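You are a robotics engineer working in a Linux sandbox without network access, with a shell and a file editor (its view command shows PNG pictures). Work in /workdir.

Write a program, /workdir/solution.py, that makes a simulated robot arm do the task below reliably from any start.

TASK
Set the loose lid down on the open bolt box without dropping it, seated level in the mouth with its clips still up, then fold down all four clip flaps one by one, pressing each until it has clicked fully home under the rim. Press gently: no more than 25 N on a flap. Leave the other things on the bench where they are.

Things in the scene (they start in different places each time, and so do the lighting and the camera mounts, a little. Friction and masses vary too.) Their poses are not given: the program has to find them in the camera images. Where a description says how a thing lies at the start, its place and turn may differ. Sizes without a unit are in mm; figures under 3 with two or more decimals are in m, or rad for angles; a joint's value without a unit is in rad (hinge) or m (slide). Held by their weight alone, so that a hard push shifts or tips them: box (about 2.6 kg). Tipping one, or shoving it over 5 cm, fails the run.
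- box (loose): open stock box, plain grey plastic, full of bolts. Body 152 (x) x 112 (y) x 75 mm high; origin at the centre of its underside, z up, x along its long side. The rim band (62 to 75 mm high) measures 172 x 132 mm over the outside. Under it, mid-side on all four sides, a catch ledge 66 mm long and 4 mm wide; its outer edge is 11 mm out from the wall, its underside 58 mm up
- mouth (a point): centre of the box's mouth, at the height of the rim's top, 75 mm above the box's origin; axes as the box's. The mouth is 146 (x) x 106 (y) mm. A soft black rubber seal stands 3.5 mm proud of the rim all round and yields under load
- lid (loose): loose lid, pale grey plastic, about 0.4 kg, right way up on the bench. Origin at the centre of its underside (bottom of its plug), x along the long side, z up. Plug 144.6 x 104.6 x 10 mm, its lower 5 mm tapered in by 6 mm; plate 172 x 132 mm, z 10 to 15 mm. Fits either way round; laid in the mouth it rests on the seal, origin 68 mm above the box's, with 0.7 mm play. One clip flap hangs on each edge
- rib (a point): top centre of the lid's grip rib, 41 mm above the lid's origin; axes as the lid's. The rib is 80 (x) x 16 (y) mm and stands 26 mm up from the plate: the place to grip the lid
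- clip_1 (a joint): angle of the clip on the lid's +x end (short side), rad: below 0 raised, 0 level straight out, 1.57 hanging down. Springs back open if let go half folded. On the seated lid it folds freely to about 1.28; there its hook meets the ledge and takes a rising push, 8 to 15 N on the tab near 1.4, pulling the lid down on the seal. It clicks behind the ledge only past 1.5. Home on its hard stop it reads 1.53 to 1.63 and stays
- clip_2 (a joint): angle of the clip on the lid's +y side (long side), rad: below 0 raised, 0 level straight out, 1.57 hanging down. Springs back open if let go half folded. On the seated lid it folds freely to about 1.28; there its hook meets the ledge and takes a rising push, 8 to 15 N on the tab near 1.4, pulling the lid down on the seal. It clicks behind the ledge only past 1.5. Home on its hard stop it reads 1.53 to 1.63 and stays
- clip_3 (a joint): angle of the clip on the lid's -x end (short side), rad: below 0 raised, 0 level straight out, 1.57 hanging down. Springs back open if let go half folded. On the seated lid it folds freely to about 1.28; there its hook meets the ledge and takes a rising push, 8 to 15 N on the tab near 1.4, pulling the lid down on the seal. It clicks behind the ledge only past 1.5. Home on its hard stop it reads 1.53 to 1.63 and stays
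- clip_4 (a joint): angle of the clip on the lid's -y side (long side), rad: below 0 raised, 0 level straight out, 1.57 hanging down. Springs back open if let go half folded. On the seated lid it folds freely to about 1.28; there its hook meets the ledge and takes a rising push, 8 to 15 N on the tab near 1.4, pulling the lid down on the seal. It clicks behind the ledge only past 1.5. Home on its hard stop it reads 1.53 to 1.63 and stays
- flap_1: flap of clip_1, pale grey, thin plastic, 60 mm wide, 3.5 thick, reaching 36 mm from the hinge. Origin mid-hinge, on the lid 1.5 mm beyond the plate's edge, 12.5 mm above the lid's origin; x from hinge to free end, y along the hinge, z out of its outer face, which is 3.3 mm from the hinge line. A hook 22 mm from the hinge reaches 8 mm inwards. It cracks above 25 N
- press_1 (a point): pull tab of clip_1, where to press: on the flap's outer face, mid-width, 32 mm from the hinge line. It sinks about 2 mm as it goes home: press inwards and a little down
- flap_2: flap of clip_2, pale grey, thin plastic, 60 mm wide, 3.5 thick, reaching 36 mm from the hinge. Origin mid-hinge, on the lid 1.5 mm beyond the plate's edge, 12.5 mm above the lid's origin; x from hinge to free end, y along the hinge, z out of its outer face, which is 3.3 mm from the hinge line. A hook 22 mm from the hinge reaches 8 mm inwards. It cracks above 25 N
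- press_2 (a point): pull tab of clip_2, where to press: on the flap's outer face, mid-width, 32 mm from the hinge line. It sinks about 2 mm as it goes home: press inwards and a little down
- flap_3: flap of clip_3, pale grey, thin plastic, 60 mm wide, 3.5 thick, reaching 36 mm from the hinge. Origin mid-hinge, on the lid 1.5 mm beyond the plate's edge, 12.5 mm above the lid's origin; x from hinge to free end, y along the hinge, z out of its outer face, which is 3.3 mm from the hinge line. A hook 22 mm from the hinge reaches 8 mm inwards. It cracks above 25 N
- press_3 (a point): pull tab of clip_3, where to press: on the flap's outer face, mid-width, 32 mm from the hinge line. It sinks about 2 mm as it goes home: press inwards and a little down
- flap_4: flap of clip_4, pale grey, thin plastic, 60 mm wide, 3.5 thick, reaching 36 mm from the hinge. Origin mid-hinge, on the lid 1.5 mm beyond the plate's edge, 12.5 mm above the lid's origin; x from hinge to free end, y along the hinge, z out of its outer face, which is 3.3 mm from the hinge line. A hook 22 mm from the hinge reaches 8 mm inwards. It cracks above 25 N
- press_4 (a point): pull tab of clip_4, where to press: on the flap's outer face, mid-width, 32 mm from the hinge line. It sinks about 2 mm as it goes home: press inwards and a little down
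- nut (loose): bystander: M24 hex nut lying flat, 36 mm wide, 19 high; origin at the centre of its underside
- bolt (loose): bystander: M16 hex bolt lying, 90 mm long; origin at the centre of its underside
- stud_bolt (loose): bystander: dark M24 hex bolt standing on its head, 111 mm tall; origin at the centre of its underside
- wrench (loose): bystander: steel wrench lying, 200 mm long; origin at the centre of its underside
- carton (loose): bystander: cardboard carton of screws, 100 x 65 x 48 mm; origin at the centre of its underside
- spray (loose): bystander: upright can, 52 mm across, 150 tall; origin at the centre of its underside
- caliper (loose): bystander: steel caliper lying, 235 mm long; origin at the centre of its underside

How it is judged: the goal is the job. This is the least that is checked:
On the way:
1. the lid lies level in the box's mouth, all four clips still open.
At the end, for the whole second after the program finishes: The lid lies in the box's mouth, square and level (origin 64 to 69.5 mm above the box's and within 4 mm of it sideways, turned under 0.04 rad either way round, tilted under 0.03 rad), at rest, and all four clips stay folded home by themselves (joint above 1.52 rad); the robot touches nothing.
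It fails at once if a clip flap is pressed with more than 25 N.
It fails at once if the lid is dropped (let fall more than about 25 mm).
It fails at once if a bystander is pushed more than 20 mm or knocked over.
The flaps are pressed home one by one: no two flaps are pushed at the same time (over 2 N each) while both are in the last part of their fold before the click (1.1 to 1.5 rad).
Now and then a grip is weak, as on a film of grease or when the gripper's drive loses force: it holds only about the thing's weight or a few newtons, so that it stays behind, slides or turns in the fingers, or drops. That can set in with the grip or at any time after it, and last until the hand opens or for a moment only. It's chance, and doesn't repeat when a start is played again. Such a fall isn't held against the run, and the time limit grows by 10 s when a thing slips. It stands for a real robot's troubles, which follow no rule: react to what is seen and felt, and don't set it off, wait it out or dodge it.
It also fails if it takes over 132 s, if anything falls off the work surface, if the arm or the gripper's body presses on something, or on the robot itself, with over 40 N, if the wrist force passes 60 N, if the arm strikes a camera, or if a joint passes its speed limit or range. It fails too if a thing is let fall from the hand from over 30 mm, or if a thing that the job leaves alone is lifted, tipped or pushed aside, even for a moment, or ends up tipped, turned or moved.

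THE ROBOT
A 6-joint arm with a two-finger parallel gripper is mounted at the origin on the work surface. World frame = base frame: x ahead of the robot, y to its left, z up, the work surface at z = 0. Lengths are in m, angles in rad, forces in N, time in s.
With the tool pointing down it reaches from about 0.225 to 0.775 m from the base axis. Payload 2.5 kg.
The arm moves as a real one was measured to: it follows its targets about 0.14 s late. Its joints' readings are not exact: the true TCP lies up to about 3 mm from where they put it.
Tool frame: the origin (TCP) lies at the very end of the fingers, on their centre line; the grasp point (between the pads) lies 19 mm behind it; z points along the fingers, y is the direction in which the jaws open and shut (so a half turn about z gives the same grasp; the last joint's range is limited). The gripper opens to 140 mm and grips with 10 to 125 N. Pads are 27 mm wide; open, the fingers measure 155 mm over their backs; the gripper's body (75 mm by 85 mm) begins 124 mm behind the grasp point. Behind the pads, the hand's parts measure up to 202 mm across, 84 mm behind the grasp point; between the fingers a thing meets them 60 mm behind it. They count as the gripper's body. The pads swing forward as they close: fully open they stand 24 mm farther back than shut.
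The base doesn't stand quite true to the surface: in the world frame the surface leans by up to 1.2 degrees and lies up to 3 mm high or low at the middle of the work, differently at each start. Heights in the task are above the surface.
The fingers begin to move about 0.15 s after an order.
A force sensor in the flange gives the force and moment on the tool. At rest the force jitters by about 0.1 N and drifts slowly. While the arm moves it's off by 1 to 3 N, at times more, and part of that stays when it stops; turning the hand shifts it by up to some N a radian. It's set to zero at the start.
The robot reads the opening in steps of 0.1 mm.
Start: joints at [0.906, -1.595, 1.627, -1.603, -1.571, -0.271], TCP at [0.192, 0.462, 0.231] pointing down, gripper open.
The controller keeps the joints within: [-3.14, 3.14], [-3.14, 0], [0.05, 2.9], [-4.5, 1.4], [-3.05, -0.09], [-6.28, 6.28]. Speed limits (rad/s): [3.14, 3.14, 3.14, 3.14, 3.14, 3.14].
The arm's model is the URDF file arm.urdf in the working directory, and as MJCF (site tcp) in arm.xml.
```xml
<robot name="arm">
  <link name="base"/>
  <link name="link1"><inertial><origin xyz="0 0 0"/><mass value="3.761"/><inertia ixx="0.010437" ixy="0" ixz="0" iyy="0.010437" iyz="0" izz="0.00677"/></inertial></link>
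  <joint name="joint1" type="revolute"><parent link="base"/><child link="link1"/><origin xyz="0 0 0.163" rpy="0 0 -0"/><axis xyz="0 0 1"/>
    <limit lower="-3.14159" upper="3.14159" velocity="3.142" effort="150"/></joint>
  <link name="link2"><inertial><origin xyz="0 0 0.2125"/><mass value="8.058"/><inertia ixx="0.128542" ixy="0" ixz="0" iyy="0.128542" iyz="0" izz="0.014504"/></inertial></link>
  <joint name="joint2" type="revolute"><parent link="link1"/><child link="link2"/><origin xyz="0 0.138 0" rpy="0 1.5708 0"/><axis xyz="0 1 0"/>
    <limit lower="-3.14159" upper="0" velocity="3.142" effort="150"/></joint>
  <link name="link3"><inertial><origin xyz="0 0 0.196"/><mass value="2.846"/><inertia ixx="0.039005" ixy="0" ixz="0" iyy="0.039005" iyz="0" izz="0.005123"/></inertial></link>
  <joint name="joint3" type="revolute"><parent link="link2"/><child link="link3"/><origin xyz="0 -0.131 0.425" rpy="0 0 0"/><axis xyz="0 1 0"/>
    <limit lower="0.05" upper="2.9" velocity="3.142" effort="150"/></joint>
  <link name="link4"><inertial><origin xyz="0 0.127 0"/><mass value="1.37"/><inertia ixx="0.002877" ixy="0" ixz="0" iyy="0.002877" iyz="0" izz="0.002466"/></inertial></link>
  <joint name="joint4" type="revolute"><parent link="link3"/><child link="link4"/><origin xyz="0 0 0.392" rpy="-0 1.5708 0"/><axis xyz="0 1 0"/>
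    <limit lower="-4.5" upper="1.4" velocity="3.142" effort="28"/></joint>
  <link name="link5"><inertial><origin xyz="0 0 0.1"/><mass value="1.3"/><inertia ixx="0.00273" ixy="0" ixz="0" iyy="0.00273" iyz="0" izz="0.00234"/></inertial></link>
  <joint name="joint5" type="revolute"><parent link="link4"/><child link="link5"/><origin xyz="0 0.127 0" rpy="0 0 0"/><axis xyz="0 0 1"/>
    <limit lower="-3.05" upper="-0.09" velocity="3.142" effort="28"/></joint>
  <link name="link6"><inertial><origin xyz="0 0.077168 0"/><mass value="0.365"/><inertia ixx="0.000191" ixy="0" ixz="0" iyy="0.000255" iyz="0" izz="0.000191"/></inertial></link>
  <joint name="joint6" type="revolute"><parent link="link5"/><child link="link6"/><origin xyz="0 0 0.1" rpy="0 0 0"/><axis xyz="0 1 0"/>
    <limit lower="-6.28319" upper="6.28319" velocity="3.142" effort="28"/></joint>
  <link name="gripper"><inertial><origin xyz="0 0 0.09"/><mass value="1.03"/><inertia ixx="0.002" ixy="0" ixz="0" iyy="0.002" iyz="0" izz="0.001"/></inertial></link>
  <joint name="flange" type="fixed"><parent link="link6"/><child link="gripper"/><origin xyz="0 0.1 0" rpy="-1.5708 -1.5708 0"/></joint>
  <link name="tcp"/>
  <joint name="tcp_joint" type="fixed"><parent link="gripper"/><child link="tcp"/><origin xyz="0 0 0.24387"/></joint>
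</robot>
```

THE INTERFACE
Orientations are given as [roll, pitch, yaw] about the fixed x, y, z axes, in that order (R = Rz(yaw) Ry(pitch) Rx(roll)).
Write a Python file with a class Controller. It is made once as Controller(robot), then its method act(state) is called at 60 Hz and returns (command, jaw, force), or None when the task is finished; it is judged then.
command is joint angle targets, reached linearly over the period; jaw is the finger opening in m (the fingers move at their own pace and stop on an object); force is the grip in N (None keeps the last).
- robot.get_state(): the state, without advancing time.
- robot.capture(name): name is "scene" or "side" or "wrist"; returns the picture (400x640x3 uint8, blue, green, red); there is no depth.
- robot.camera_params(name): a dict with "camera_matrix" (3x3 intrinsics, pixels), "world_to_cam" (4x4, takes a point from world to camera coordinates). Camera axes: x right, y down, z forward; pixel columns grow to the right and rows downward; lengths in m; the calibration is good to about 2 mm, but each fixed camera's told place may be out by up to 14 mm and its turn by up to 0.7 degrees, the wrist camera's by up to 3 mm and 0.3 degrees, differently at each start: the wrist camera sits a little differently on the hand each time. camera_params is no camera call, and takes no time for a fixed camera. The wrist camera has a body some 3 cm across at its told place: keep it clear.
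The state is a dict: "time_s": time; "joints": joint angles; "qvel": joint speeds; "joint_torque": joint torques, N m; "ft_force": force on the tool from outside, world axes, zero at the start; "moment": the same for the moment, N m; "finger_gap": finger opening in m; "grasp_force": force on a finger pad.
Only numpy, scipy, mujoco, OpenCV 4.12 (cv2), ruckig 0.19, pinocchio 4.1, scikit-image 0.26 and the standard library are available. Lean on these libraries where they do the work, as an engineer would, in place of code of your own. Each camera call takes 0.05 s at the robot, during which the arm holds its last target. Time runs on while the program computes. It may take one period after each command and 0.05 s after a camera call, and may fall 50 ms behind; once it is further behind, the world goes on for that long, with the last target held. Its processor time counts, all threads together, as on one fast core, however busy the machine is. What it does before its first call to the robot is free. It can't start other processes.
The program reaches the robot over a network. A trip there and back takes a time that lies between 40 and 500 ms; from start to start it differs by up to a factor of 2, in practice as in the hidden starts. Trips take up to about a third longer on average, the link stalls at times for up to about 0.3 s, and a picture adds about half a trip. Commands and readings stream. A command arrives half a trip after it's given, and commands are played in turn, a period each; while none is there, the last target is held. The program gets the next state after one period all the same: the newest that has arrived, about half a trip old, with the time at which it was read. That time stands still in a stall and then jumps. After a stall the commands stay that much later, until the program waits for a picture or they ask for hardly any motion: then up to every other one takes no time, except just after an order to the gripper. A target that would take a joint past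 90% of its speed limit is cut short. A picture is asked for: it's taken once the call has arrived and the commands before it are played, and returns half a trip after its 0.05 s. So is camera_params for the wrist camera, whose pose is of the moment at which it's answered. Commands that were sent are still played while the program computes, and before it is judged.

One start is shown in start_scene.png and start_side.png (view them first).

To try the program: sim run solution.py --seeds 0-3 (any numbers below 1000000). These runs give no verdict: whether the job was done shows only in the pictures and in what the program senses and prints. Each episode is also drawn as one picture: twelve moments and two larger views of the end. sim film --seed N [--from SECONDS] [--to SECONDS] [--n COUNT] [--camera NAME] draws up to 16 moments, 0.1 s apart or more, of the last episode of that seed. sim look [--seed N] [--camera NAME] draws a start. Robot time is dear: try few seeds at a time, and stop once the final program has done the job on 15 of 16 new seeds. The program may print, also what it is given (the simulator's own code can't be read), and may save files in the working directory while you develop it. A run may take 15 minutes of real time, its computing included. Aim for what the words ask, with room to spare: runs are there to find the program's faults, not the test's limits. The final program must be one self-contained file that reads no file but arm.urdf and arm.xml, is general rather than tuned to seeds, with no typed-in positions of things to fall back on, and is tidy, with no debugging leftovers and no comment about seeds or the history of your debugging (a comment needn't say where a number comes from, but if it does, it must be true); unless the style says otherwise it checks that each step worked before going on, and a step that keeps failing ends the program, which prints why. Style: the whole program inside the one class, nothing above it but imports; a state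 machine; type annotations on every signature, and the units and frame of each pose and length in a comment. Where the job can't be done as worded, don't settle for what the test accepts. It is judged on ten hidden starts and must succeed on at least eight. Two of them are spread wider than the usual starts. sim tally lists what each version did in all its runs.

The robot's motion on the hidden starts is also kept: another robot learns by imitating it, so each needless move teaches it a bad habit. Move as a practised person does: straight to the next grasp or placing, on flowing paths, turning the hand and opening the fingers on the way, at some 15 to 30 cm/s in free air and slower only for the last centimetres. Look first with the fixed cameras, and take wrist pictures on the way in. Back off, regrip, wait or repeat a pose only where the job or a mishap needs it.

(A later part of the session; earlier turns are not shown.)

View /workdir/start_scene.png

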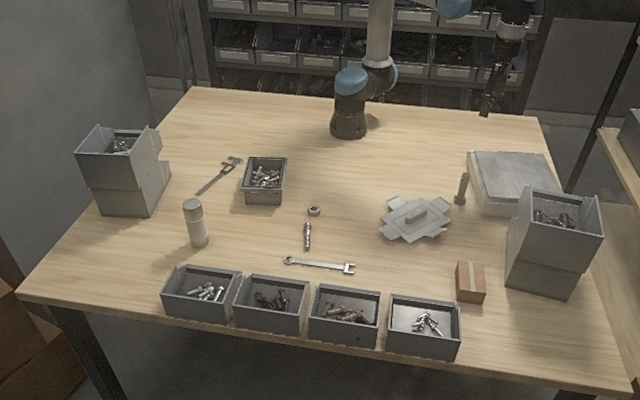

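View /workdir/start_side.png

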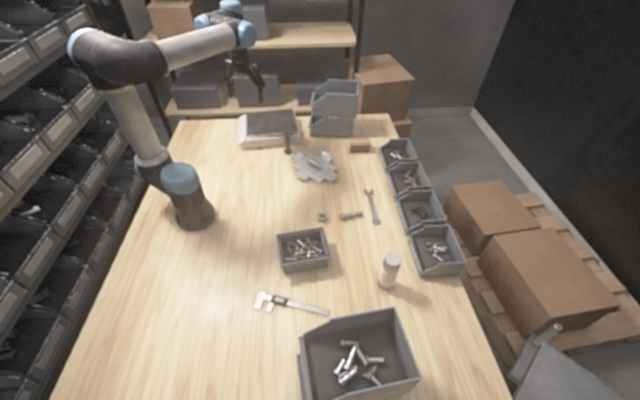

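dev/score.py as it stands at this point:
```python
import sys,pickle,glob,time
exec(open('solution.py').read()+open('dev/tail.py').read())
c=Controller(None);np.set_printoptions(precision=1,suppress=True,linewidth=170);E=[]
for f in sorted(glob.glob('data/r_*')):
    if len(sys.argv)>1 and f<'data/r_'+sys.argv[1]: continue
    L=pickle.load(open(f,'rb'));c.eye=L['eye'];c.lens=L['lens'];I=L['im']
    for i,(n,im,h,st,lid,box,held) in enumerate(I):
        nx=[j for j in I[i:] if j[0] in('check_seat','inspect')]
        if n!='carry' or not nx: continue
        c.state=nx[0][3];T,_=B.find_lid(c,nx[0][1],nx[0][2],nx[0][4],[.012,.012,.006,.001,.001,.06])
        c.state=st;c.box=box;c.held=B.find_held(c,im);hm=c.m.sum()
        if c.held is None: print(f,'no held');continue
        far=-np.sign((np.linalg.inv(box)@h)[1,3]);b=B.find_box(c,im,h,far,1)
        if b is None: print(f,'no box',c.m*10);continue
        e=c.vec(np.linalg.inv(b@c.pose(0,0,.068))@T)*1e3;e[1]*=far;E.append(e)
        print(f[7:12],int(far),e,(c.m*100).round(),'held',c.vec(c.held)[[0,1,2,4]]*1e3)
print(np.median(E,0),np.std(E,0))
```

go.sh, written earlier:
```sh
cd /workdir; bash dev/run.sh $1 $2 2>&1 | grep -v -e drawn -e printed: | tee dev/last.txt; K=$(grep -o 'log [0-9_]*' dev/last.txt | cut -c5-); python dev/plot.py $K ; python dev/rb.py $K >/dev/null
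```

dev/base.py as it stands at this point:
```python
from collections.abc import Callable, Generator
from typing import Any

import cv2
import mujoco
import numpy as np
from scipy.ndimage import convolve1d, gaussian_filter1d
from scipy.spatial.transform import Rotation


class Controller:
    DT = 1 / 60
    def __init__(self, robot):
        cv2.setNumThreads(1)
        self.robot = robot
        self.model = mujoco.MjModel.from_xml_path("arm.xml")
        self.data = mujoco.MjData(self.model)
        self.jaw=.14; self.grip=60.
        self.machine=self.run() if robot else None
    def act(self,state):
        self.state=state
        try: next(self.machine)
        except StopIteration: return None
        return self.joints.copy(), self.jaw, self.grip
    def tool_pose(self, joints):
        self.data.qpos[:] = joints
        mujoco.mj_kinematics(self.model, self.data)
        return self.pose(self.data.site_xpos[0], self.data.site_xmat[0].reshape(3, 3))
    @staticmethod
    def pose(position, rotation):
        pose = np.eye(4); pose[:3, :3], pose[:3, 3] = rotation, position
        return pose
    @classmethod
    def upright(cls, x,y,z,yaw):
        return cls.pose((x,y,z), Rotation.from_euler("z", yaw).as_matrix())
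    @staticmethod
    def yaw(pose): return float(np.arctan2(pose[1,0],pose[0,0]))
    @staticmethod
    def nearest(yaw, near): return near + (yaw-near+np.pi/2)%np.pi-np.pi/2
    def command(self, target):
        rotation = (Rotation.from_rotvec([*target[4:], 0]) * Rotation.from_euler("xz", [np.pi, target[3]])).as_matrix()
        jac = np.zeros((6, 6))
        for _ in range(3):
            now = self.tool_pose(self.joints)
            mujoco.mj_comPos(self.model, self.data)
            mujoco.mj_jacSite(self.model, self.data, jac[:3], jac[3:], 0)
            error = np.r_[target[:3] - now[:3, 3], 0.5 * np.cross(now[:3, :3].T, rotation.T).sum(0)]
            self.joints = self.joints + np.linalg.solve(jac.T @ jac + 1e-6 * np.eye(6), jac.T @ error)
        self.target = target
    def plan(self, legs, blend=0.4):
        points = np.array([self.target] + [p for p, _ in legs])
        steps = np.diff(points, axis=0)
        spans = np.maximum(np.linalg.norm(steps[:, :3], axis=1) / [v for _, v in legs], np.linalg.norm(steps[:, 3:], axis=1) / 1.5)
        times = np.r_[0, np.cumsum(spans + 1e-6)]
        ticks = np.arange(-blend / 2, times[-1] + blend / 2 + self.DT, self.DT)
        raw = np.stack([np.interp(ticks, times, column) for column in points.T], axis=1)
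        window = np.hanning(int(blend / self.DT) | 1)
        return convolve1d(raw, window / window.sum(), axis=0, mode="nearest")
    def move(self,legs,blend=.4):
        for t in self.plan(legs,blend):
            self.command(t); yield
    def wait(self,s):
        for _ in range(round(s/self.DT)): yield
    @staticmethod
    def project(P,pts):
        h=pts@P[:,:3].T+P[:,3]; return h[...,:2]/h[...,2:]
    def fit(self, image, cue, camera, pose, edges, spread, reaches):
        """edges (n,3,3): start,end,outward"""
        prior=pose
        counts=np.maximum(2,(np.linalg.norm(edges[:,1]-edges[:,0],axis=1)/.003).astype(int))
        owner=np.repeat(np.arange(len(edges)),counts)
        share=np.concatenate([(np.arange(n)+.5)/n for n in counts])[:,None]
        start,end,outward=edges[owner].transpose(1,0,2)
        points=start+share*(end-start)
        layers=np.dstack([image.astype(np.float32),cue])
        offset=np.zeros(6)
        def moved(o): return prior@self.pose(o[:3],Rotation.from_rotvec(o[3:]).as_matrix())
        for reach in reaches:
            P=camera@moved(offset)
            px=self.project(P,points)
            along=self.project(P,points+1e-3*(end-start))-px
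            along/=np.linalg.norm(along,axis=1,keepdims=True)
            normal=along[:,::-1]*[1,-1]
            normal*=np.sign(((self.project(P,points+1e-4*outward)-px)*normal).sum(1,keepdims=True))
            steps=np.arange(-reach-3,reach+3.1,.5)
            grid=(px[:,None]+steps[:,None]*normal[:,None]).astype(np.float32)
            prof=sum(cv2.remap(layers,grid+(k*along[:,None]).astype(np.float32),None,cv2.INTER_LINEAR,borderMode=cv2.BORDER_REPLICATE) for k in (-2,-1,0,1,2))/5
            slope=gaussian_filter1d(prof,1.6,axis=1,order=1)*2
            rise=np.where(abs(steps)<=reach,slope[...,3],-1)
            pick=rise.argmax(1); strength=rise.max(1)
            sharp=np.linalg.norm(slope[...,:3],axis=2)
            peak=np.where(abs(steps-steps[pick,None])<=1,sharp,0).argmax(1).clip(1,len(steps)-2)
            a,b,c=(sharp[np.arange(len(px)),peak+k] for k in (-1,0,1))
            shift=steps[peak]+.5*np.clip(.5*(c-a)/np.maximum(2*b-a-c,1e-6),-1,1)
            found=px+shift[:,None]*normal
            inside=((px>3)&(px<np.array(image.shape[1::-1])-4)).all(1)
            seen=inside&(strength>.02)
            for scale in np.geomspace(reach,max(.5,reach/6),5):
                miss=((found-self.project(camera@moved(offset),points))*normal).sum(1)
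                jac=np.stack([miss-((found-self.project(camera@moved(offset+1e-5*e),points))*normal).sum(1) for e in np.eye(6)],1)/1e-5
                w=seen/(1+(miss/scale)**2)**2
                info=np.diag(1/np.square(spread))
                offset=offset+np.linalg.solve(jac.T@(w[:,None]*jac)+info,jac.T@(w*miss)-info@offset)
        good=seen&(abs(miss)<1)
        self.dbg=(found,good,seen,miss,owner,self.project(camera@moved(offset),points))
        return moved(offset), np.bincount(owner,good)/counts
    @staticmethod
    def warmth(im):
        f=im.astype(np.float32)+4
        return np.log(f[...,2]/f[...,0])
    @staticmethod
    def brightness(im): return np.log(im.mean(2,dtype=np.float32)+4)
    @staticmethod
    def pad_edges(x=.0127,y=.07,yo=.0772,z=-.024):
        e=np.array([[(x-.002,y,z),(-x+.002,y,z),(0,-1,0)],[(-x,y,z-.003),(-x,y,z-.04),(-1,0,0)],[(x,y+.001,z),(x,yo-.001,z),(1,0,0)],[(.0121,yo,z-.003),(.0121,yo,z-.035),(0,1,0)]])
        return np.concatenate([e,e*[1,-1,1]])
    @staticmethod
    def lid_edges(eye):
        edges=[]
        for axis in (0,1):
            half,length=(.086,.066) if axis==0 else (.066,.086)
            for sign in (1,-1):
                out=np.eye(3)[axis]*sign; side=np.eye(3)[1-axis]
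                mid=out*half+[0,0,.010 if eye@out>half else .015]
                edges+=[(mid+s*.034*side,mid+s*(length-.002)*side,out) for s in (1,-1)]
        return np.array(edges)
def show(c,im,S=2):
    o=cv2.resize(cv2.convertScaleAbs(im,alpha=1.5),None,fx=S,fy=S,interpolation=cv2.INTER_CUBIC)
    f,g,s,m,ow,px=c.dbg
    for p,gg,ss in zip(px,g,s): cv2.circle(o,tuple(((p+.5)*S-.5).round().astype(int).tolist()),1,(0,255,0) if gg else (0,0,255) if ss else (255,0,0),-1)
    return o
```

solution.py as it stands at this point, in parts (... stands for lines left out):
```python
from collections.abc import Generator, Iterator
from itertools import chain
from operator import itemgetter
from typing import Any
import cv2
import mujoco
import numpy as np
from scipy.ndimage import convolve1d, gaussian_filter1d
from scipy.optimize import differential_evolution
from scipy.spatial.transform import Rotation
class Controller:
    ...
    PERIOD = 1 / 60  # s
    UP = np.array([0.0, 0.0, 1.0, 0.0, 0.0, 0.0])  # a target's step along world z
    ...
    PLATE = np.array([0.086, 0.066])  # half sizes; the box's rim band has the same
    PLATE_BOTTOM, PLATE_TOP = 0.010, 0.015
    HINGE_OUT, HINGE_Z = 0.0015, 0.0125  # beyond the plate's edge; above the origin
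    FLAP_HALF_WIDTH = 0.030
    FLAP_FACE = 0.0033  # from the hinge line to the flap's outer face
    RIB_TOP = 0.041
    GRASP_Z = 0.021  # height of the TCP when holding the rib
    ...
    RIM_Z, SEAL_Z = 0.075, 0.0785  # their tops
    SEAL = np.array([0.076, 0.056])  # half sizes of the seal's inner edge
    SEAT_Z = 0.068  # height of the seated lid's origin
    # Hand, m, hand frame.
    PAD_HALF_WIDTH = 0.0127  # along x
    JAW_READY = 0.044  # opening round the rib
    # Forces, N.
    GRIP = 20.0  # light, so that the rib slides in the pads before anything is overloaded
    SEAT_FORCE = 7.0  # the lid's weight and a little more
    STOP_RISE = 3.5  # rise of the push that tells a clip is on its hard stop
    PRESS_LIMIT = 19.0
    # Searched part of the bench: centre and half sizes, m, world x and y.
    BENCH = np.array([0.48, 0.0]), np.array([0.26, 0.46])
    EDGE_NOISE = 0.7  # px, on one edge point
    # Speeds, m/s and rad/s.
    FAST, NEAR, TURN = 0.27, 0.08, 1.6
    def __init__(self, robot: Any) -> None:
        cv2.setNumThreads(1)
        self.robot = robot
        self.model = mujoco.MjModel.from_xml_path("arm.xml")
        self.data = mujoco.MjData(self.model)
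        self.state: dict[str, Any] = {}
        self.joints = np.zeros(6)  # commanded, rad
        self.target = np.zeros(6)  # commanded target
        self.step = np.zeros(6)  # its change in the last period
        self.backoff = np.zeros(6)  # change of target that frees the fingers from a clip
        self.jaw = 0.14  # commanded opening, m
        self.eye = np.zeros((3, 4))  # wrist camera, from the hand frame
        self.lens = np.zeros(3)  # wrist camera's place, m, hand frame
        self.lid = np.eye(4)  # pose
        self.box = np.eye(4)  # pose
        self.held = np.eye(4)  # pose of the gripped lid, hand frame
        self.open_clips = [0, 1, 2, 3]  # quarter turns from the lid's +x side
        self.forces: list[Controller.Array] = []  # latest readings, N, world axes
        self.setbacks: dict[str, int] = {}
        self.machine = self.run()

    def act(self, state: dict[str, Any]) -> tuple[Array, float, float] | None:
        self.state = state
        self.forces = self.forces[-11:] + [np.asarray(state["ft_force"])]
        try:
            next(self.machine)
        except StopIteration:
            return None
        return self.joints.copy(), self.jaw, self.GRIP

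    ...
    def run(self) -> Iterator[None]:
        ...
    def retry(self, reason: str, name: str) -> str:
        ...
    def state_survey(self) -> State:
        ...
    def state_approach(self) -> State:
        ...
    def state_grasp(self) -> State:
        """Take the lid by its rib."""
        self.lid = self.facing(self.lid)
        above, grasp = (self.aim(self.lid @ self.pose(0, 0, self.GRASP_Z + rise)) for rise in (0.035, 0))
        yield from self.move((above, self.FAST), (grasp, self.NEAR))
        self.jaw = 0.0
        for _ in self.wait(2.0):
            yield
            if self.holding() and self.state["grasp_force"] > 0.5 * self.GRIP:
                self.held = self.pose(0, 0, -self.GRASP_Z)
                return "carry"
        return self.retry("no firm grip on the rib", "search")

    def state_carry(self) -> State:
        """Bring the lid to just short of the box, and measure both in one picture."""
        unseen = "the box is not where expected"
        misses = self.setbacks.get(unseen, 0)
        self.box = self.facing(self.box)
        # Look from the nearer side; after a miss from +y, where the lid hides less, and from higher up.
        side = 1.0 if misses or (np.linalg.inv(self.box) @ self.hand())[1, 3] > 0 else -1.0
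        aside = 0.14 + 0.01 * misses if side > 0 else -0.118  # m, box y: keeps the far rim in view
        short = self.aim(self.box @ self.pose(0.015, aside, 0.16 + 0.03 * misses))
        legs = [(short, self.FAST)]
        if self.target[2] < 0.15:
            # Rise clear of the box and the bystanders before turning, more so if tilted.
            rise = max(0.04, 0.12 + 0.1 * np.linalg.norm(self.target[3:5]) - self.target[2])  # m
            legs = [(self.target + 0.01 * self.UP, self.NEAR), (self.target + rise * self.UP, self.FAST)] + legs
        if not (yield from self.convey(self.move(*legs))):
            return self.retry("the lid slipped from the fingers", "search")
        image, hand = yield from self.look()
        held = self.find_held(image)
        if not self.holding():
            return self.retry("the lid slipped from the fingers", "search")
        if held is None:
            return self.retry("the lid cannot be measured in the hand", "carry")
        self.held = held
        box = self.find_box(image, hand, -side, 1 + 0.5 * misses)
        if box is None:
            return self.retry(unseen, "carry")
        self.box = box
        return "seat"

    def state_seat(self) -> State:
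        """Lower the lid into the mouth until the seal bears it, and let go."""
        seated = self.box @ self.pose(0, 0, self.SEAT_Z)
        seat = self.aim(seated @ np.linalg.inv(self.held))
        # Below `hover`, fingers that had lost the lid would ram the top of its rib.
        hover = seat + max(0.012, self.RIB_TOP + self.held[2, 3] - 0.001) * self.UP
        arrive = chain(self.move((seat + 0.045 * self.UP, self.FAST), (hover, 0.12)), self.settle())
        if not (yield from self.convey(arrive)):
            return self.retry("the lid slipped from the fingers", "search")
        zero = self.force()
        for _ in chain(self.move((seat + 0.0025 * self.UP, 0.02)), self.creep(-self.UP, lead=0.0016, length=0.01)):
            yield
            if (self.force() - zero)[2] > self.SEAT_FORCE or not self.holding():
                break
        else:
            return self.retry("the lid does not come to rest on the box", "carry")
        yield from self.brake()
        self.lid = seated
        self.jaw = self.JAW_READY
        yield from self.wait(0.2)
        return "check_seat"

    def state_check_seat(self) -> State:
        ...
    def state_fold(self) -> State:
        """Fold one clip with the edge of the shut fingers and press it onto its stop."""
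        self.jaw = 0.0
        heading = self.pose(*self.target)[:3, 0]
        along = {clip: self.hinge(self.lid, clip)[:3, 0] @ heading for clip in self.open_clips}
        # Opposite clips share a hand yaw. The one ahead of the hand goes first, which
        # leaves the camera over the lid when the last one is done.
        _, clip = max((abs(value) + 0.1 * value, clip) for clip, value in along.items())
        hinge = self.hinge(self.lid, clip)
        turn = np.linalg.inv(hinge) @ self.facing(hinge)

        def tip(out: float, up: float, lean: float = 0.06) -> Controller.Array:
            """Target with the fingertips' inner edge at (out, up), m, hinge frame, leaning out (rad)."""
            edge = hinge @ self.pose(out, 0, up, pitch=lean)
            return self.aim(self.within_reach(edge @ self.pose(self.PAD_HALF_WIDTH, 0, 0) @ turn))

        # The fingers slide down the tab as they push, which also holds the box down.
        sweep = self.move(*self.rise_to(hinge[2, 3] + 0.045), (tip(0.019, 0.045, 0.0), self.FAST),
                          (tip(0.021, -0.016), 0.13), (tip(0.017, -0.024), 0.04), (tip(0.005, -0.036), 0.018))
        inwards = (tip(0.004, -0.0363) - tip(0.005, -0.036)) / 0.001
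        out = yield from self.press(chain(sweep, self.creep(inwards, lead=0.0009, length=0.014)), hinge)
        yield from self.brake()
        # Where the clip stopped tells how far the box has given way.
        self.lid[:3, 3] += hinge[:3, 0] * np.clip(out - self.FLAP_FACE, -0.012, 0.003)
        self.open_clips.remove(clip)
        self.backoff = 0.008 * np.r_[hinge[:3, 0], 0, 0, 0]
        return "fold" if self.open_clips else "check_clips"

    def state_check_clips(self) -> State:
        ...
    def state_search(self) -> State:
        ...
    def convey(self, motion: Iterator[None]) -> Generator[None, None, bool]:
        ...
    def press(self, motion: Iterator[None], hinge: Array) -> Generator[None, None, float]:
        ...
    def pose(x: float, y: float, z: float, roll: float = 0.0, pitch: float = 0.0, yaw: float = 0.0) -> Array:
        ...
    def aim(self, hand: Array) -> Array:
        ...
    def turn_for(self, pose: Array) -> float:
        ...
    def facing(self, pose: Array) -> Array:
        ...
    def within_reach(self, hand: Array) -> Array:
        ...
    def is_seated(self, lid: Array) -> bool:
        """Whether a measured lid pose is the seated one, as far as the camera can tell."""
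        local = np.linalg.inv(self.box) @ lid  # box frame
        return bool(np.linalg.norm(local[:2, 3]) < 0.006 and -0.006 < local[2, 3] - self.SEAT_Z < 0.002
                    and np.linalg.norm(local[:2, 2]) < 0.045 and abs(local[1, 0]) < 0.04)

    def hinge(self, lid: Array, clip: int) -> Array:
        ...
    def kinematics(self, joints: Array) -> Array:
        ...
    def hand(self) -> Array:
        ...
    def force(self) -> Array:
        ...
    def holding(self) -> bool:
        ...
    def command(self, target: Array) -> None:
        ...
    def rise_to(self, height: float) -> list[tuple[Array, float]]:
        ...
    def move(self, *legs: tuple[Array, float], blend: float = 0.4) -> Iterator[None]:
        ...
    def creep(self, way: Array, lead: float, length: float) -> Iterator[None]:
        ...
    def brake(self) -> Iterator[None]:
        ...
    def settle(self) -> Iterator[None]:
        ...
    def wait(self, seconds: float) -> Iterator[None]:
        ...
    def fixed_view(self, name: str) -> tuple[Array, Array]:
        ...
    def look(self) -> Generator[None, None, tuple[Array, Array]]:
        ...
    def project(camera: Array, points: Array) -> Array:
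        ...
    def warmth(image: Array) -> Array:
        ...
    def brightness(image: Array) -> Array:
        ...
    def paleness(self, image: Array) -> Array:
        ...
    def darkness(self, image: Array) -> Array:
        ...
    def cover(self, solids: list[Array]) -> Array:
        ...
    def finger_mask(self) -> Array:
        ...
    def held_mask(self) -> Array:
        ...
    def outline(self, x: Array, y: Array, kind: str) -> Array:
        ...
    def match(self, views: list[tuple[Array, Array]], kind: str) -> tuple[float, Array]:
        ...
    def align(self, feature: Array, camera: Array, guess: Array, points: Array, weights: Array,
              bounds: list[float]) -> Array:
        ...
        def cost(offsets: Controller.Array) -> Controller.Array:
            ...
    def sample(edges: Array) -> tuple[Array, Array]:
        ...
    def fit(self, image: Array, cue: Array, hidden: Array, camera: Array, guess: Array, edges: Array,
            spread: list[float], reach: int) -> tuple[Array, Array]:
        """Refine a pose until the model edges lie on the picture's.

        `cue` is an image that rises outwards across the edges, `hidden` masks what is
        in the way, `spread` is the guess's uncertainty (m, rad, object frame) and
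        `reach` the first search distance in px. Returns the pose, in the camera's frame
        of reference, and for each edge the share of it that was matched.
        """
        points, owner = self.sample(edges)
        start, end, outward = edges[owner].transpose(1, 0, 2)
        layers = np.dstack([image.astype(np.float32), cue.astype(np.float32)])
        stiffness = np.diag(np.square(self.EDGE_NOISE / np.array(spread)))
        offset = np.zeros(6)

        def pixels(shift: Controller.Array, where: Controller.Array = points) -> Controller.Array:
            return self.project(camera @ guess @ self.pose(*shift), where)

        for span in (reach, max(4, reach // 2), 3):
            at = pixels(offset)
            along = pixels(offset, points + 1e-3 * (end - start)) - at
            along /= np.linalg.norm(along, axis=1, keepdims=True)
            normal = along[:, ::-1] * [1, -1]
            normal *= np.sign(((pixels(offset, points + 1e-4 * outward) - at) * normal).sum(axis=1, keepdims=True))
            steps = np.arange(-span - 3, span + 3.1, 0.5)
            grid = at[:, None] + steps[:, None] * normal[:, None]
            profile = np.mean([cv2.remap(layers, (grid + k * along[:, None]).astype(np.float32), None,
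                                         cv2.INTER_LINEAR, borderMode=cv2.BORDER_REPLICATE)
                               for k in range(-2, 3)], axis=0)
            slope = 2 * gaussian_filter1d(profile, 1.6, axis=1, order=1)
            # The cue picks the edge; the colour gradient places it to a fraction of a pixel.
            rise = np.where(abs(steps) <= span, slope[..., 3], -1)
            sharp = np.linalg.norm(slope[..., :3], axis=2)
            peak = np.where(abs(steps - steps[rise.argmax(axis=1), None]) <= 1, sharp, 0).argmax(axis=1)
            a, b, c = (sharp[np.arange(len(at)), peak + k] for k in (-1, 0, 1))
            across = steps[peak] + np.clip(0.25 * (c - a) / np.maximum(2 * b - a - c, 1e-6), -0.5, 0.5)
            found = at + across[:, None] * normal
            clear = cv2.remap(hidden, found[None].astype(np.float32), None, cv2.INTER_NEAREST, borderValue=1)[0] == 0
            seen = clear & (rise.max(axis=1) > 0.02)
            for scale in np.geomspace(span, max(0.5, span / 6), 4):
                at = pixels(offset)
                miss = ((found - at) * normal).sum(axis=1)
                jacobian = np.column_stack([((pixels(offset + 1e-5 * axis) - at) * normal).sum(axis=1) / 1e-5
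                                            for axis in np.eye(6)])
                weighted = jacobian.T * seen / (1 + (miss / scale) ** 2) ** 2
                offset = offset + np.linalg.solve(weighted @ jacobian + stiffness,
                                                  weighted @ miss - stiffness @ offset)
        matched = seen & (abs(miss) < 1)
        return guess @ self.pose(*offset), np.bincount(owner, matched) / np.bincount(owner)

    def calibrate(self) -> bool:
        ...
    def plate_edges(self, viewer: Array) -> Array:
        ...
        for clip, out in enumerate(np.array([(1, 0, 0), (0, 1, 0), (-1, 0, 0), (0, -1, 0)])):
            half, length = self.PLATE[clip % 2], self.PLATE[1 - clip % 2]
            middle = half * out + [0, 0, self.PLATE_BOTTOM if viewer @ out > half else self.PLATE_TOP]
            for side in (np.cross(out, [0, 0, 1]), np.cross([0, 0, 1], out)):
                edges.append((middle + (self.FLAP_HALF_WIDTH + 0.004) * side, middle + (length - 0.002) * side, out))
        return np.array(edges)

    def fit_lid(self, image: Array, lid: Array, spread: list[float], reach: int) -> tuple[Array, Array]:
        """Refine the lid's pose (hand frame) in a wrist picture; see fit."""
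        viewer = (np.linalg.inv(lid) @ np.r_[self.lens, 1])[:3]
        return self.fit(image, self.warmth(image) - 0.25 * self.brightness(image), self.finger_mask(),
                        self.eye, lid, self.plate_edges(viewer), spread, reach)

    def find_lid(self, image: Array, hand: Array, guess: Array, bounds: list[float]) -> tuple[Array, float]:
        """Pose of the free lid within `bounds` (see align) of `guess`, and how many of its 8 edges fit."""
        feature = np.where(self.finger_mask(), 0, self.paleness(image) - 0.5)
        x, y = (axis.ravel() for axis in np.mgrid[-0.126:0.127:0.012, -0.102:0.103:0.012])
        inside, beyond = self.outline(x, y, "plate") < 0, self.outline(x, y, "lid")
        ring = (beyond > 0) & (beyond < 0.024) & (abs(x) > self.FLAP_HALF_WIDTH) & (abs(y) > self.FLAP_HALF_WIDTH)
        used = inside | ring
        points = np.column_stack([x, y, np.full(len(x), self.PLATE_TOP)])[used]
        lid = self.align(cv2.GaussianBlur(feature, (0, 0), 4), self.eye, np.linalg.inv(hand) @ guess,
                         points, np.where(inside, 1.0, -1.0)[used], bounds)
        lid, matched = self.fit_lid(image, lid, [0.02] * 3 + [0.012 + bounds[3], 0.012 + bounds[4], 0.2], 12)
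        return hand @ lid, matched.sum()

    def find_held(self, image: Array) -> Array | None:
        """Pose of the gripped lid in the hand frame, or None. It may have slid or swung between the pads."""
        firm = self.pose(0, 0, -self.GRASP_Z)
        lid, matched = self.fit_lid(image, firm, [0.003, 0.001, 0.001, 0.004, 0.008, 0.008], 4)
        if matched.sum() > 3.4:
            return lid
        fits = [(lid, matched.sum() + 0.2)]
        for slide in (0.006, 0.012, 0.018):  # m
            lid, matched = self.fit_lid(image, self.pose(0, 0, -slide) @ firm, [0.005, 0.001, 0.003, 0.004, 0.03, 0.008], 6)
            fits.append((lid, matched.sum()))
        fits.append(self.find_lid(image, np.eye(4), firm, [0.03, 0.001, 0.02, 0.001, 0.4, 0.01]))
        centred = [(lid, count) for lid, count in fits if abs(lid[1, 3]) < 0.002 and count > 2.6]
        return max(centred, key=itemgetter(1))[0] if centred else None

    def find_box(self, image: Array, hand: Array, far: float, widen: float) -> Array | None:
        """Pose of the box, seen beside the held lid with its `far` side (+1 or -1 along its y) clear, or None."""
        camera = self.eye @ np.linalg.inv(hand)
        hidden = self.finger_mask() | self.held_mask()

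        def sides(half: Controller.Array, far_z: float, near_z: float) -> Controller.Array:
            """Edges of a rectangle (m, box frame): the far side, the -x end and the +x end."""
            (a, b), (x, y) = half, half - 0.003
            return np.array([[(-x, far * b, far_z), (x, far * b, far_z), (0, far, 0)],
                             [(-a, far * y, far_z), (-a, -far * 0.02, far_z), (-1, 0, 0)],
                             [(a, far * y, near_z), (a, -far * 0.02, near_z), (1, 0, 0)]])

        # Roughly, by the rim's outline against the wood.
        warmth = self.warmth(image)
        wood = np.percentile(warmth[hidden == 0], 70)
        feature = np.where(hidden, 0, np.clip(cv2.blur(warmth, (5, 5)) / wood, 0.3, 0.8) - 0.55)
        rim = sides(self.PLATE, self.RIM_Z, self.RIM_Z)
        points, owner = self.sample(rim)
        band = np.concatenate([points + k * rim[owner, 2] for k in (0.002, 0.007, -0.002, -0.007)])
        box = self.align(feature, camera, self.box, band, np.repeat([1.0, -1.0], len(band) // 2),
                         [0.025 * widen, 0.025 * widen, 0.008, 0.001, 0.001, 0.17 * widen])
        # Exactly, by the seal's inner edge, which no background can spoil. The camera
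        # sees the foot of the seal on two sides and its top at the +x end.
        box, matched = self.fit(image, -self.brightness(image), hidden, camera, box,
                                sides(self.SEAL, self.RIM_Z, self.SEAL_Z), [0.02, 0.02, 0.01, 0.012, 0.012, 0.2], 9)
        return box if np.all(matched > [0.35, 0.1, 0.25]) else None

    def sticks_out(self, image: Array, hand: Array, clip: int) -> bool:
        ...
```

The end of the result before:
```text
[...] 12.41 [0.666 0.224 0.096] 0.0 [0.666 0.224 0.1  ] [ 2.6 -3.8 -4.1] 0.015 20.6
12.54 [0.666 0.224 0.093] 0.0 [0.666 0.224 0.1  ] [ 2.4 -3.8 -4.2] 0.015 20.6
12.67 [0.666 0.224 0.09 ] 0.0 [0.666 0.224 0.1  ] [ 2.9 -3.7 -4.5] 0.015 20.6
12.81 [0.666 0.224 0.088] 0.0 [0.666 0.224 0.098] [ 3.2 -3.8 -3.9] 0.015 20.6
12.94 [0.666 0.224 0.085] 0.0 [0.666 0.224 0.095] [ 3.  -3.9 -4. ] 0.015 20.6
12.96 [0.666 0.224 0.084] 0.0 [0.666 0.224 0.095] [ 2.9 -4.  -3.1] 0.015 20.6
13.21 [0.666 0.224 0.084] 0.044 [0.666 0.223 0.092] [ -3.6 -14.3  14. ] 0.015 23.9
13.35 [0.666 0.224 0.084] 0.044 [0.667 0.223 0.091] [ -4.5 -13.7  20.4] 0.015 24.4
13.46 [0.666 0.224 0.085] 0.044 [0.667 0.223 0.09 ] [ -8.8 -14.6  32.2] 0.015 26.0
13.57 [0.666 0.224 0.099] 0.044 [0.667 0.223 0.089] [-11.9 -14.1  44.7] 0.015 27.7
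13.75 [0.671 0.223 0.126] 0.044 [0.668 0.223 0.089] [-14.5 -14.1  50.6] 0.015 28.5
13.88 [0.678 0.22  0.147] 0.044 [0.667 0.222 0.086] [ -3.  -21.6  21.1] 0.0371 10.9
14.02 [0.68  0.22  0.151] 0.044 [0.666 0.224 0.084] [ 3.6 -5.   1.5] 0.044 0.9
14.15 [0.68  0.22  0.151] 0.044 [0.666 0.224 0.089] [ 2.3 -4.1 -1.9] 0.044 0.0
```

```bash
cd /workdir; cat > dev/edit6.py <<'E'
s=open('solution.py').read()
def rep(a,b):
    global s
    assert s.count(a)==1,a
    s=s.replace(a,b)
a=s.index("        firm = self.pose(0, 0, -self.GRASP_Z)");b=s.index("    def find_box")
s=s[:a]+'''        firm = self.pose(0, 0, -self.GRASP_Z)
        lid, count = self.fit_lid(image, firm, [0.003, 0.001, 0.001, 0.004, 0.008, 0.008], 4)
        fits = [(lid, count + 0.3)]  # a firm grip is by far the likeliest
        fits += [self.fit_lid(image, self.pose(0, 0, -slide) @ firm, [0.005, 0.001, 0.003, 0.004, 0.03, 0.008], 6)
                 for slide in (0.006, 0.012, 0.018)]
        if max(count for _, count in fits) < 3.4:
            fits.append(self.find_lid(image, np.eye(4), firm, [0.03, 0.001, 0.02, 0.001, 0.4, 0.01]))
        centred = [(lid, count) for lid, count in fits if abs(lid[1, 3]) < 0.002 and count > 2.6]
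        return max(centred, key=itemgetter(1))[0] if centred else None

'''+s[b:]
rep('''reach: int) -> tuple[Array, Array]:
        """Refine the lid's pose (hand frame) in a wrist picture; see fit."""''','''reach: int) -> tuple[Array, float]:
        """Refined lid pose (hand frame, see fit) in a wrist picture, and how many of its 8 edges fit."""''')
rep('''        return self.fit(image, self.warmth(image) - 0.25 * self.brightness(image), self.finger_mask(),
                        self.eye, lid, self.plate_edges(viewer), spread, reach)''','''        lid, matched = self.fit(image, self.warmth(image) - 0.25 * self.brightness(image), self.finger_mask(),
                                self.eye, lid, self.plate_edges(viewer), spread, reach)
        return lid, float(matched.sum())''')
rep("lid, matched = self.fit_lid(image, lid, [0.02]","lid, count = self.fit_lid(image, lid, [0.02]")
rep("return hand @ lid, matched.sum()","return hand @ lid, count")
rep("    GRIP = 20.0  # light, so that the rib slides in the pads before anything is overloaded\n","    CARRY_GRIP = 30.0\n    SEAT_GRIP = 12.0  # light, so that the rib slides in the pads before anything is overloaded\n")
rep("self.jaw, self.GRIP","self.jaw, self.grip")
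rep("0.5 * self.GRIP","0.5 * self.grip")
rep("        self.eye = np.zeros","        self.grip = self.CARRY_GRIP  # commanded, N\n        self.eye = np.zeros")
rep("(grasp, self.NEAR))\n        self.jaw = 0.0\n","(grasp, self.NEAR))\n        self.jaw, self.grip = 0.0, self.CARRY_GRIP\n")
rep('''        if not (yield from self.convey(arrive)):''','''        self.grip = self.SEAT_GRIP
        if not (yield from self.convey(arrive)):''')
rep('''stop."""
        self.jaw = 0.0
''','''stop."""
        self.jaw, self.grip = 0.0, self.CARRY_GRIP
''')
rep("self.move((seat + 0.0025 * self.UP, 0.02)), self.creep(-self.UP, lead=0.0016, length=0.01)","self.move((seat + 0.003 * self.UP, 0.018)), self.creep(-self.UP, lead=0.0016, length=0.011)")
rep("self.SEAT_Z < 0.002","self.SEAT_Z < 0.0035")
rep("rise = max(0.04,","rise = max(0.055,")
open('solution.py','w').write(s)
E
python dev/edit6.py; python dev/score.py | cut -c1-200 | tail -16
cat > dev/fault.py <<'E'

C=Controller
class Controller(C):
    """Dev only: opens the jaws for a moment, or corrupts an estimate, as named in dev/faults.txt."""
    def __init__(s,r):
        C.__init__(s,r); s.k=0; s.drop=0
        for i,line in enumerate(open('/workdir/dev/faults.txt').read().split()):
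            try: os.mkdir(f'/workdir/dev/lock/{i}'); s.fault=line; break
            except FileExistsError: pass
        print('FAULT',s.fault)
    def find_held(s,*a):
        r=C.find_held(s,*a)
        if s.fault=='low' and not s.k: s.k=1; r[2,3]+=.012
        return r
    def find_box(s,*a):
        r=C.find_box(s,*a)
        if s.fault.startswith('off') and not s.k: s.k=1; r=r@s.pose(0,float(s.fault[3:]),0)
        return r
    def act(s,st):
        r=C.act(s,st)
        if r is None: return r
        d=np.linalg.norm(s.target[:2]-s.box[:2,3])
        if not s.k and ((s.fault=='lift' and s.name=='carry' and s.target[2]>.04) or (s.fault.startswith('at') and s.name in('carry','seat') and d<float(s.fault[2:]))): s.k=1; s.drop=12
        if s.drop: s.drop-=1; return r[0],.03,r[2]
        return r
E
rm -rf dev/lock; mkdir dev/lock; echo "low at0.10 at0.045 at0.22" > dev/faults.txt; bash dev/go.sh 7,10,13,14 dev/fault.py
```

```text
18473 1 [-1.9 -0.2 -0.3  0.3 -2.8  1.9] [100.  38.  88.] held [ -1.    0.  -21.3   2.1]
18473 -1 [-1.2  0.5 -1.4  0.6  3.  -4.8] [100. 100.  96.] held [ -1.2  -0.2 -30.6  -5.2]
18475 -1 [ 0.1 -0.4 -0.6  0.6  6.7 -6.6] [100. 100.  96.] held [  2.5   0.4 -20.4   1.9]
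18477 1 [ 0.6 -1.7  0.4  2.6  1.8  4.7] [50. 33. 67.] held [  1.3  -0.3 -20.   -1.3]
18477 -1 [-0.3  2.9 -2.2  6.1  4.2 -7.8] [100.  58.  96.] held [  1.7  -0.7 -19.9  -2.8]
18750 1 [ -0.   -1.8   1.4   0.3 -13.3 -15.7] [100.  46.  96.] held [  0.    0.3 -19.6  -6.5]
18762 -1 [ 1.  -1.8  0.7  1.3  2.7  1.3] [100.  96.  54.] held [  2.9  -0.1 -21.    3.9]
18764 1 [-0.9 -1.   1.4  3.7 -1.8 -4.4] [100.  46.  83.] held [  1.5  -0.2 -20.   -1.4]
18764 1 [-0.9  0.6  0.9  3.1 -0.1  0.1] [100.  46.  96.] held [  0.9  -0.2 -21.1   5. ]
18764 1 [-0.7  0.2  0.8  1.8  1.6  3.7] [100.  46. 100.] held [  1.   -0.1 -21.1   4.9]
18764 1 [-1.3 -0.1  0.6  2.8  0.4  0.6] [100.  50.  96.] held [  1.1   0.1 -21.2   4.6]
18776 -1 [-1.7 11.3  1.3 -1.4  8.  -1.7] [100.  96.  58.] held [  1.1   0.1 -20.4  -1.4]
18776 1 [-1.  -2.2  0.4  2.5  6.4  2.6] [100.  42.  67.] held [  0.3   0.7 -33.2   0.3]
18807 -1 [-1.4 -0.2 -1.2  3.1  1.1 -2. ] [100.  71. 100.] held [  1.6  -0.4 -20.8   1.8]
18816 -1 [-0.9 -1.2  1.2 -3.4 -0.8  5. ] [ 92. 100.  96.] held [ -2.8  -0.6 -20.6  -1.2]
[-0.7 -0.7  0.4  1.3  1.6 -0.3] [0.8 2.8 1.1 3.7 7.  5.1]
seed 7: ran (49.38 s, 0.62 s of it while the program computed)
  peaks (forces smoothed over 0.04 s; joint_speed as a share of its limit): {'wrist_N': 21.36, 'joint_speed': 0.54}
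    FAULT at0.10
    approach lid [ 0.5635  0.2735  0.0035 -0.0024  0.0118  2.6649] vs guess [-0.0234  0.0055  0.0035 -0.0024  0.0118  0.0469] 5.7
    held [ 0.0015  0.0003 -0.0203  0.0003 -0.0001 -0.0039] 3.2
    box [ 0.5645 -0.256  -0.0051 -0.0001  0.0141  2.9223] vs guess [ 0.0018 -0.0042 -0.0051 -0.0008  0.0021 -0.0447] [1.  0.5 0.8]
    Trying again: the lid slipped from the fingers
    search lid [ 0.5831 -0.1374  0.0503  0.0881  0.0174  2.9187] vs guess [-0.0126 -0.0156  0.0053  0.0881  0.0174 -0.0075] 3.9
    search lid [ 0.5815 -0.1257  0.0226  0.5212  0.0122  2.9228] vs guess [-0.0085 -0.0267 -0.0224  0.5212  0.0122 -0.0034] 8.0
    search lid [ 0.5815 -0.1257  0.0227  0.5213  0.0122  2.9228] vs guess [-0.0085 -0.0267 -0.0223  0.5213  0.0122 -0.0034] 8.0
    search lid [ 0.6068 -0.141   0.0003  0.1542  0.2215 -1.5864] vs guess [-0.0171  0.0365 -0.0447  0.1542  0.2215  0.1998] 3.1
    held [ 0.0014 -0.0006 -0.0227 -0.0005  0.0059 -0.0018] 4.4
    box [ 0.565  -0.252  -0.0052 -0.0029  0.0117  2.9138] vs guess [ 0.0004 -0.0041 -0.0001 -0.0027 -0.0024 -0.0085] [1.  0.5 0.9]
    check_seat lid [ 0.5647 -0.252   0.0645 -0.0001  0.0131  2.9142] vs guess [-0.0006 -0.0001  0.0017  0.0028  0.0014  0.0004] 5.1
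    check_clips lid [ 0.5623 -0.2549  0.0629  0.0028  0.0069  2.9158] vs guess [-0.0009  0.0032 -0.0016  0.0028 -0.0062  0.0016] 7.8
    Done: the lid is seated and all four clips are home.
    log 19147_564 survey@0.0 approach@0.0 grasp@4.5 carry@7.2 seat@9.8 search@11.7 grasp@13.2 carry@16.9 seat@18.3 check_seat@23.3 fold@24.1 fold@27.8 fold@33.4 fold@39.5 check_clips@45.6
seed 10: ran (68.23 s, 1.25 s of it while the program computed)
  peaks (forces smoothed over 0.04 s; joint_speed as a share of its limit): {'wrist_N': 47.34, 'joint_speed': 0.48}
    FAULT at0.22
    approach lid [ 0.6192 -0.0689 -0.0031 -0.0022 -0.0031  2.4203] vs guess [-0.0128  0.0165 -0.0031 -0.0022 -0.0031 -0.0231] 5.5
    carry lid [ 0.0074 -0.0027 -0.0212 -0.0262 -0.3932  0.0726] vs guess [ 0.0074 -0.0027 -0.0002 -0.0262 -0.3932  0.0726] 2.2
    held None 2.2
    Trying again: the lid slipped from the fingers
    search lid [ 0.6139  0.0464  0.0078 -0.0788 -0.0938  2.7389] vs guess [ 0.0159 -0.0545 -0.0372 -0.0788 -0.0938 -0.1409] 8.0
    search lid [ 0.6139  0.0464  0.0079 -0.0796 -0.095   2.739 ] vs guess [ 0.0159 -0.0545 -0.0371 -0.0796 -0.095  -0.1408] 8.0
    search lid [ 0.6139  0.0464  0.0079 -0.0798 -0.095   2.739 ] vs guess [ 0.0159 -0.0545 -0.0371 -0.0798 -0.095  -0.1408] 8.0
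    search lid [ 0.6167  0.0362  0.0759  0.2205 -0.7461 -2.1839] vs guess [-0.0246 -0.0395  0.0309  0.2205 -0.7461  0.4341] 4.1
    search lid [ 0.6167  0.0362  0.0761  0.2206 -0.7464 -2.184 ] vs guess [-0.0454 -0.0106  0.0311  0.2206 -0.7464 -0.3514] 4.1
    search lid [ 0.6139  0.0464  0.0078  0.0803  0.0933 -0.4027] vs guess [-0.0498  0.0273 -0.0372  0.0803  0.0933  0.6445] 8.0
    search lid [ 0.6145  0.0462  0.011   0.0708  0.0839 -0.4035] vs guess [-0.0493  0.0277 -0.034   0.0708  0.0839  0.6437] 7.9
    search lid [ 0.6144  0.046   0.0096  0.0764  0.0637 -0.405 ] vs guess [-0.0492  0.0275 -0.0354  0.0764  0.0637  0.6422] 7.9
    Trying again: the lid slipped from the fingers
    search lid [ 0.6151  0.0483  0.0077 -0.0892 -0.0961  2.7396] vs guess [-0.0013 -0.0024 -0.0373 -0.0892 -0.0961 -0.1391] 8.0
    search lid [ 0.6151  0.0483  0.0078 -0.0902 -0.0966  2.7397] vs guess [-0.0013 -0.0024 -0.0372 -0.0902 -0.0966 -0.1391] 8.0
    search lid [ 0.6152  0.0484  0.008  -0.0873 -0.0985  2.7396] vs guess [-0.0013 -0.0024 -0.037  -0.0873 -0.0985 -0.1391] 8.0
    search lid [ 0.618   0.0441  0.0715  0.3452 -0.8108 -2.2709] vs guess [-0.0029  0.0043  0.0265  0.3452 -0.8108  0.3482] 3.9
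    search lid [ 0.6185  0.0514  0.0779  0.2561  0.7998 -1.7396] vs guess [-0.0061  0.0037  0.0329  0.2561  0.7998  0.0941] 4.2
    search lid [ 0.6151  0.0483  0.0077  0.0882  0.0961 -0.402 ] vs guess [-0.0008  0.0026 -0.0373  0.0882  0.0961  0.6462] 8.0
    search lid [ 0.6165  0.0602  0.085  -0.0709  0.55   -0.4834] vs guess [-0.0104  0.0097  0.04   -0.0709  0.55    0.5649] 4.9
    search lid [ 0.6165  0.0602  0.0846 -0.0707  0.5488 -0.4831] vs guess [-0.0103  0.0097  0.0396 -0.0707  0.5488  0.5652] 4.7
    held [ 0.0013  0.0004 -0.0211  0.      0.0002 -0.0015] 3.3
    box [ 0.6624  0.2209 -0.0003  0.0011 -0.0097  2.8617] vs guess [-0.0016 -0.0064 -0.0003  0.0045 -0.0078 -0.0181] [1.  1.  0.6]
    check_seat lid [ 0.6634  0.2206  0.0672  0.0007 -0.0007  2.8587] vs guess [-0.0004  0.0001 -0.0005 -0.0005  0.0089 -0.0031] 5.1
    check_clips lid [ 0.662   0.2183  0.0662 -0.011  -0.0041  2.8458] vs guess [-0.0017  0.005  -0.001  -0.0117 -0.0034 -0.0129] 7.8
    Trying again: a clip has sprung open
    check_clips lid [ 0.6621  0.2167  0.0662 -0.0155 -0.005   2.8305] vs guess [-0.0005  0.0045 -0.     -0.0045 -0.0007 -0.0153] 7.7
    Trying again: a clip has sprung open
    check_clips lid [ 0.6622  0.2157  0.0665 -0.0178 -0.0044  2.8192] vs guess [-0.0005  0.004   0.0004 -0.0024  0.0008 -0.0113] 7.9
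    Trying again: a clip has sprung open
    check_clips lid [ 0.6621  0.2155  0.0654 -0.0224 -0.0139  2.8164] vs guess [ 0.0001 -0.     -0.0012 -0.0046 -0.0095 -0.003 ] 7.8
    Done: the lid is seated and all four clips are home.
    log 19201_662 survey@0.0 approach@0.0 grasp@5.3 carry@7.9 search@9.6 grasp@11.6 carry@15.2 search@16.2 grasp@17.6 carry@21.2 seat@22.4 check_seat@27.8 fold@28.7 fold@32.4 fold@38.1 fold@43.3 check_clips@46.4 fold@48.1 check_clips@51.5 fold@53.2 check_clips@56.7 fold@58.5 check_clips@64.3
seed 13: ran (60.03 s, 1.3 s of it while the program computed)
  peaks (forces smoothed over 0.04 s; joint_speed as a share of its limit): {'wrist_N': 55.41, 'joint_speed': 0.42}
    FAULT at0.045
    approach lid [ 0.5429  0.1257 -0.0015  0.0018 -0.0001 -0.2947] vs guess [ 0.0083 -0.0043 -0.0015  0.0018 -0.0001 -0.0329] 6.6
    Trying again: the lid slipped from the fingers
    search lid [ 0.542   0.1247 -0.0013 -0.0022 -0.0052 -0.2954] vs guess [-0.0003 -0.0012 -0.0463 -0.0022 -0.0052 -0.0591] 8.0
    search lid [ 0.542   0.1247 -0.0013 -0.0023 -0.006  -0.2954] vs guess [-0.0003 -0.0012 -0.0463 -0.0023 -0.006  -0.0591] 8.0
    search lid [ 0.542   0.1247 -0.0013 -0.0025 -0.0061 -0.2954] vs guess [-0.0003 -0.0012 -0.0463 -0.0025 -0.0061 -0.0591] 8.0
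    search lid [ 0.5235  0.1505 -0.0026 -0.3695  0.0728  1.292 ] vs guess [ 0.0196  0.0243 -0.0476 -0.3695  0.0728 -0.0426] 3.4
    search lid [ 0.534   0.107   0.0875  0.3937 -0.5883  1.1021] vs guess [-0.0202  0.0039  0.0425  0.3937 -0.5883 -0.2325] 3.0
    search lid [ 0.5593  0.154   0.1162  0.03   -0.0529  1.2708] vs guess [ 0.0313 -0.0096  0.0712  0.03   -0.0529 -0.0638] 3.1
    held [-0.0013 -0.0001 -0.0215 -0.0002  0.0024  0.0031] 3.2
    box [ 0.5627 -0.2262 -0.0022 -0.0008  0.0014 -0.1895] vs guess [-0.0087  0.0026 -0.0022 -0.0026  0.0017 -0.015 ] [1. 1. 1.]
    Trying again: the lid slipped from the fingers
    search lid [ 0.5689 -0.194   0.0736  0.068  -0.0027 -0.2114] vs guess [-0.0056 -0.0032  0.0286  0.068  -0.0027 -0.0187] 8.0
    search lid [ 0.5689 -0.194   0.0736  0.0687 -0.0028 -0.2114] vs guess [-0.0056 -0.0032  0.0286  0.0687 -0.0028 -0.0187] 8.0
    search lid [ 0.5689 -0.194   0.0736  0.0689 -0.0029 -0.2114] vs guess [-0.0056 -0.0032  0.0286  0.0689 -0.0029 -0.0187] 8.0
    search lid [ 0.574  -0.2114  0.0824  0.2415  0.3433  1.4835] vs guess [-0.0193 -0.0029  0.0374  0.2415  0.3433  0.1053] 3.4
    held [-0.0002  0.0005 -0.0228 -0.0005  0.0048  0.0034] 3.4
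    box [ 0.5626 -0.2244 -0.0021 -0.0019  0.001  -0.1906] vs guess [-0.0005  0.0018  0.0001 -0.0011 -0.0004 -0.0011] [1. 1. 1.]
    check_seat lid [ 0.5627 -0.2255  0.0648 -0.0065 -0.0003 -0.1913] vs guess [ 0.0003 -0.0012 -0.0011 -0.0047 -0.0012 -0.0007] 5.1
    check_clips lid [ 0.5631 -0.2257  0.0646 -0.0123 -0.0047 -0.1939] vs guess [-0.0001 -0.0011 -0.0002 -0.0058 -0.0044 -0.0026] 8.0
    Done: the lid is seated and all four clips are home.
    log 19174_562 survey@0.0 approach@0.0 grasp@4.9 carry@7.8 search@9.0 grasp@10.6 carry@14.3 seat@16.2 search@18.3 grasp@19.8 carry@23.6 seat@24.9 check_seat@31.3 fold@32.2 fold@38.1 fold@44.2 fold@49.9 check_clips@56.1
seed 14: stopped at 11.82 s: the force at the wrist passed 60 N (11.82 s, 0.14 s of it while the program computed)
  peaks (forces smoothed over 0.04 s; joint_speed as a share of its limit): {'wrist_N': 60.55, 'joint_speed': 0.5}
    FAULT low
    approach lid [ 0.5594  0.0973 -0.0026 -0.0043 -0.0102 -0.1684] vs guess [ 0.0054  0.0002 -0.0026 -0.0043 -0.0102  0.0061] 6.6
    held [-0.0017 -0.0002 -0.0206  0.0001 -0.0013 -0.0016] 3.0
    box [ 0.5617 -0.1143 -0.0008 -0.0075 -0.0137  0.2887] vs guess [-0.004  -0.0005 -0.0008  0.0009 -0.0065  0.0268] [1.  0.6 0.9]
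4 run
```

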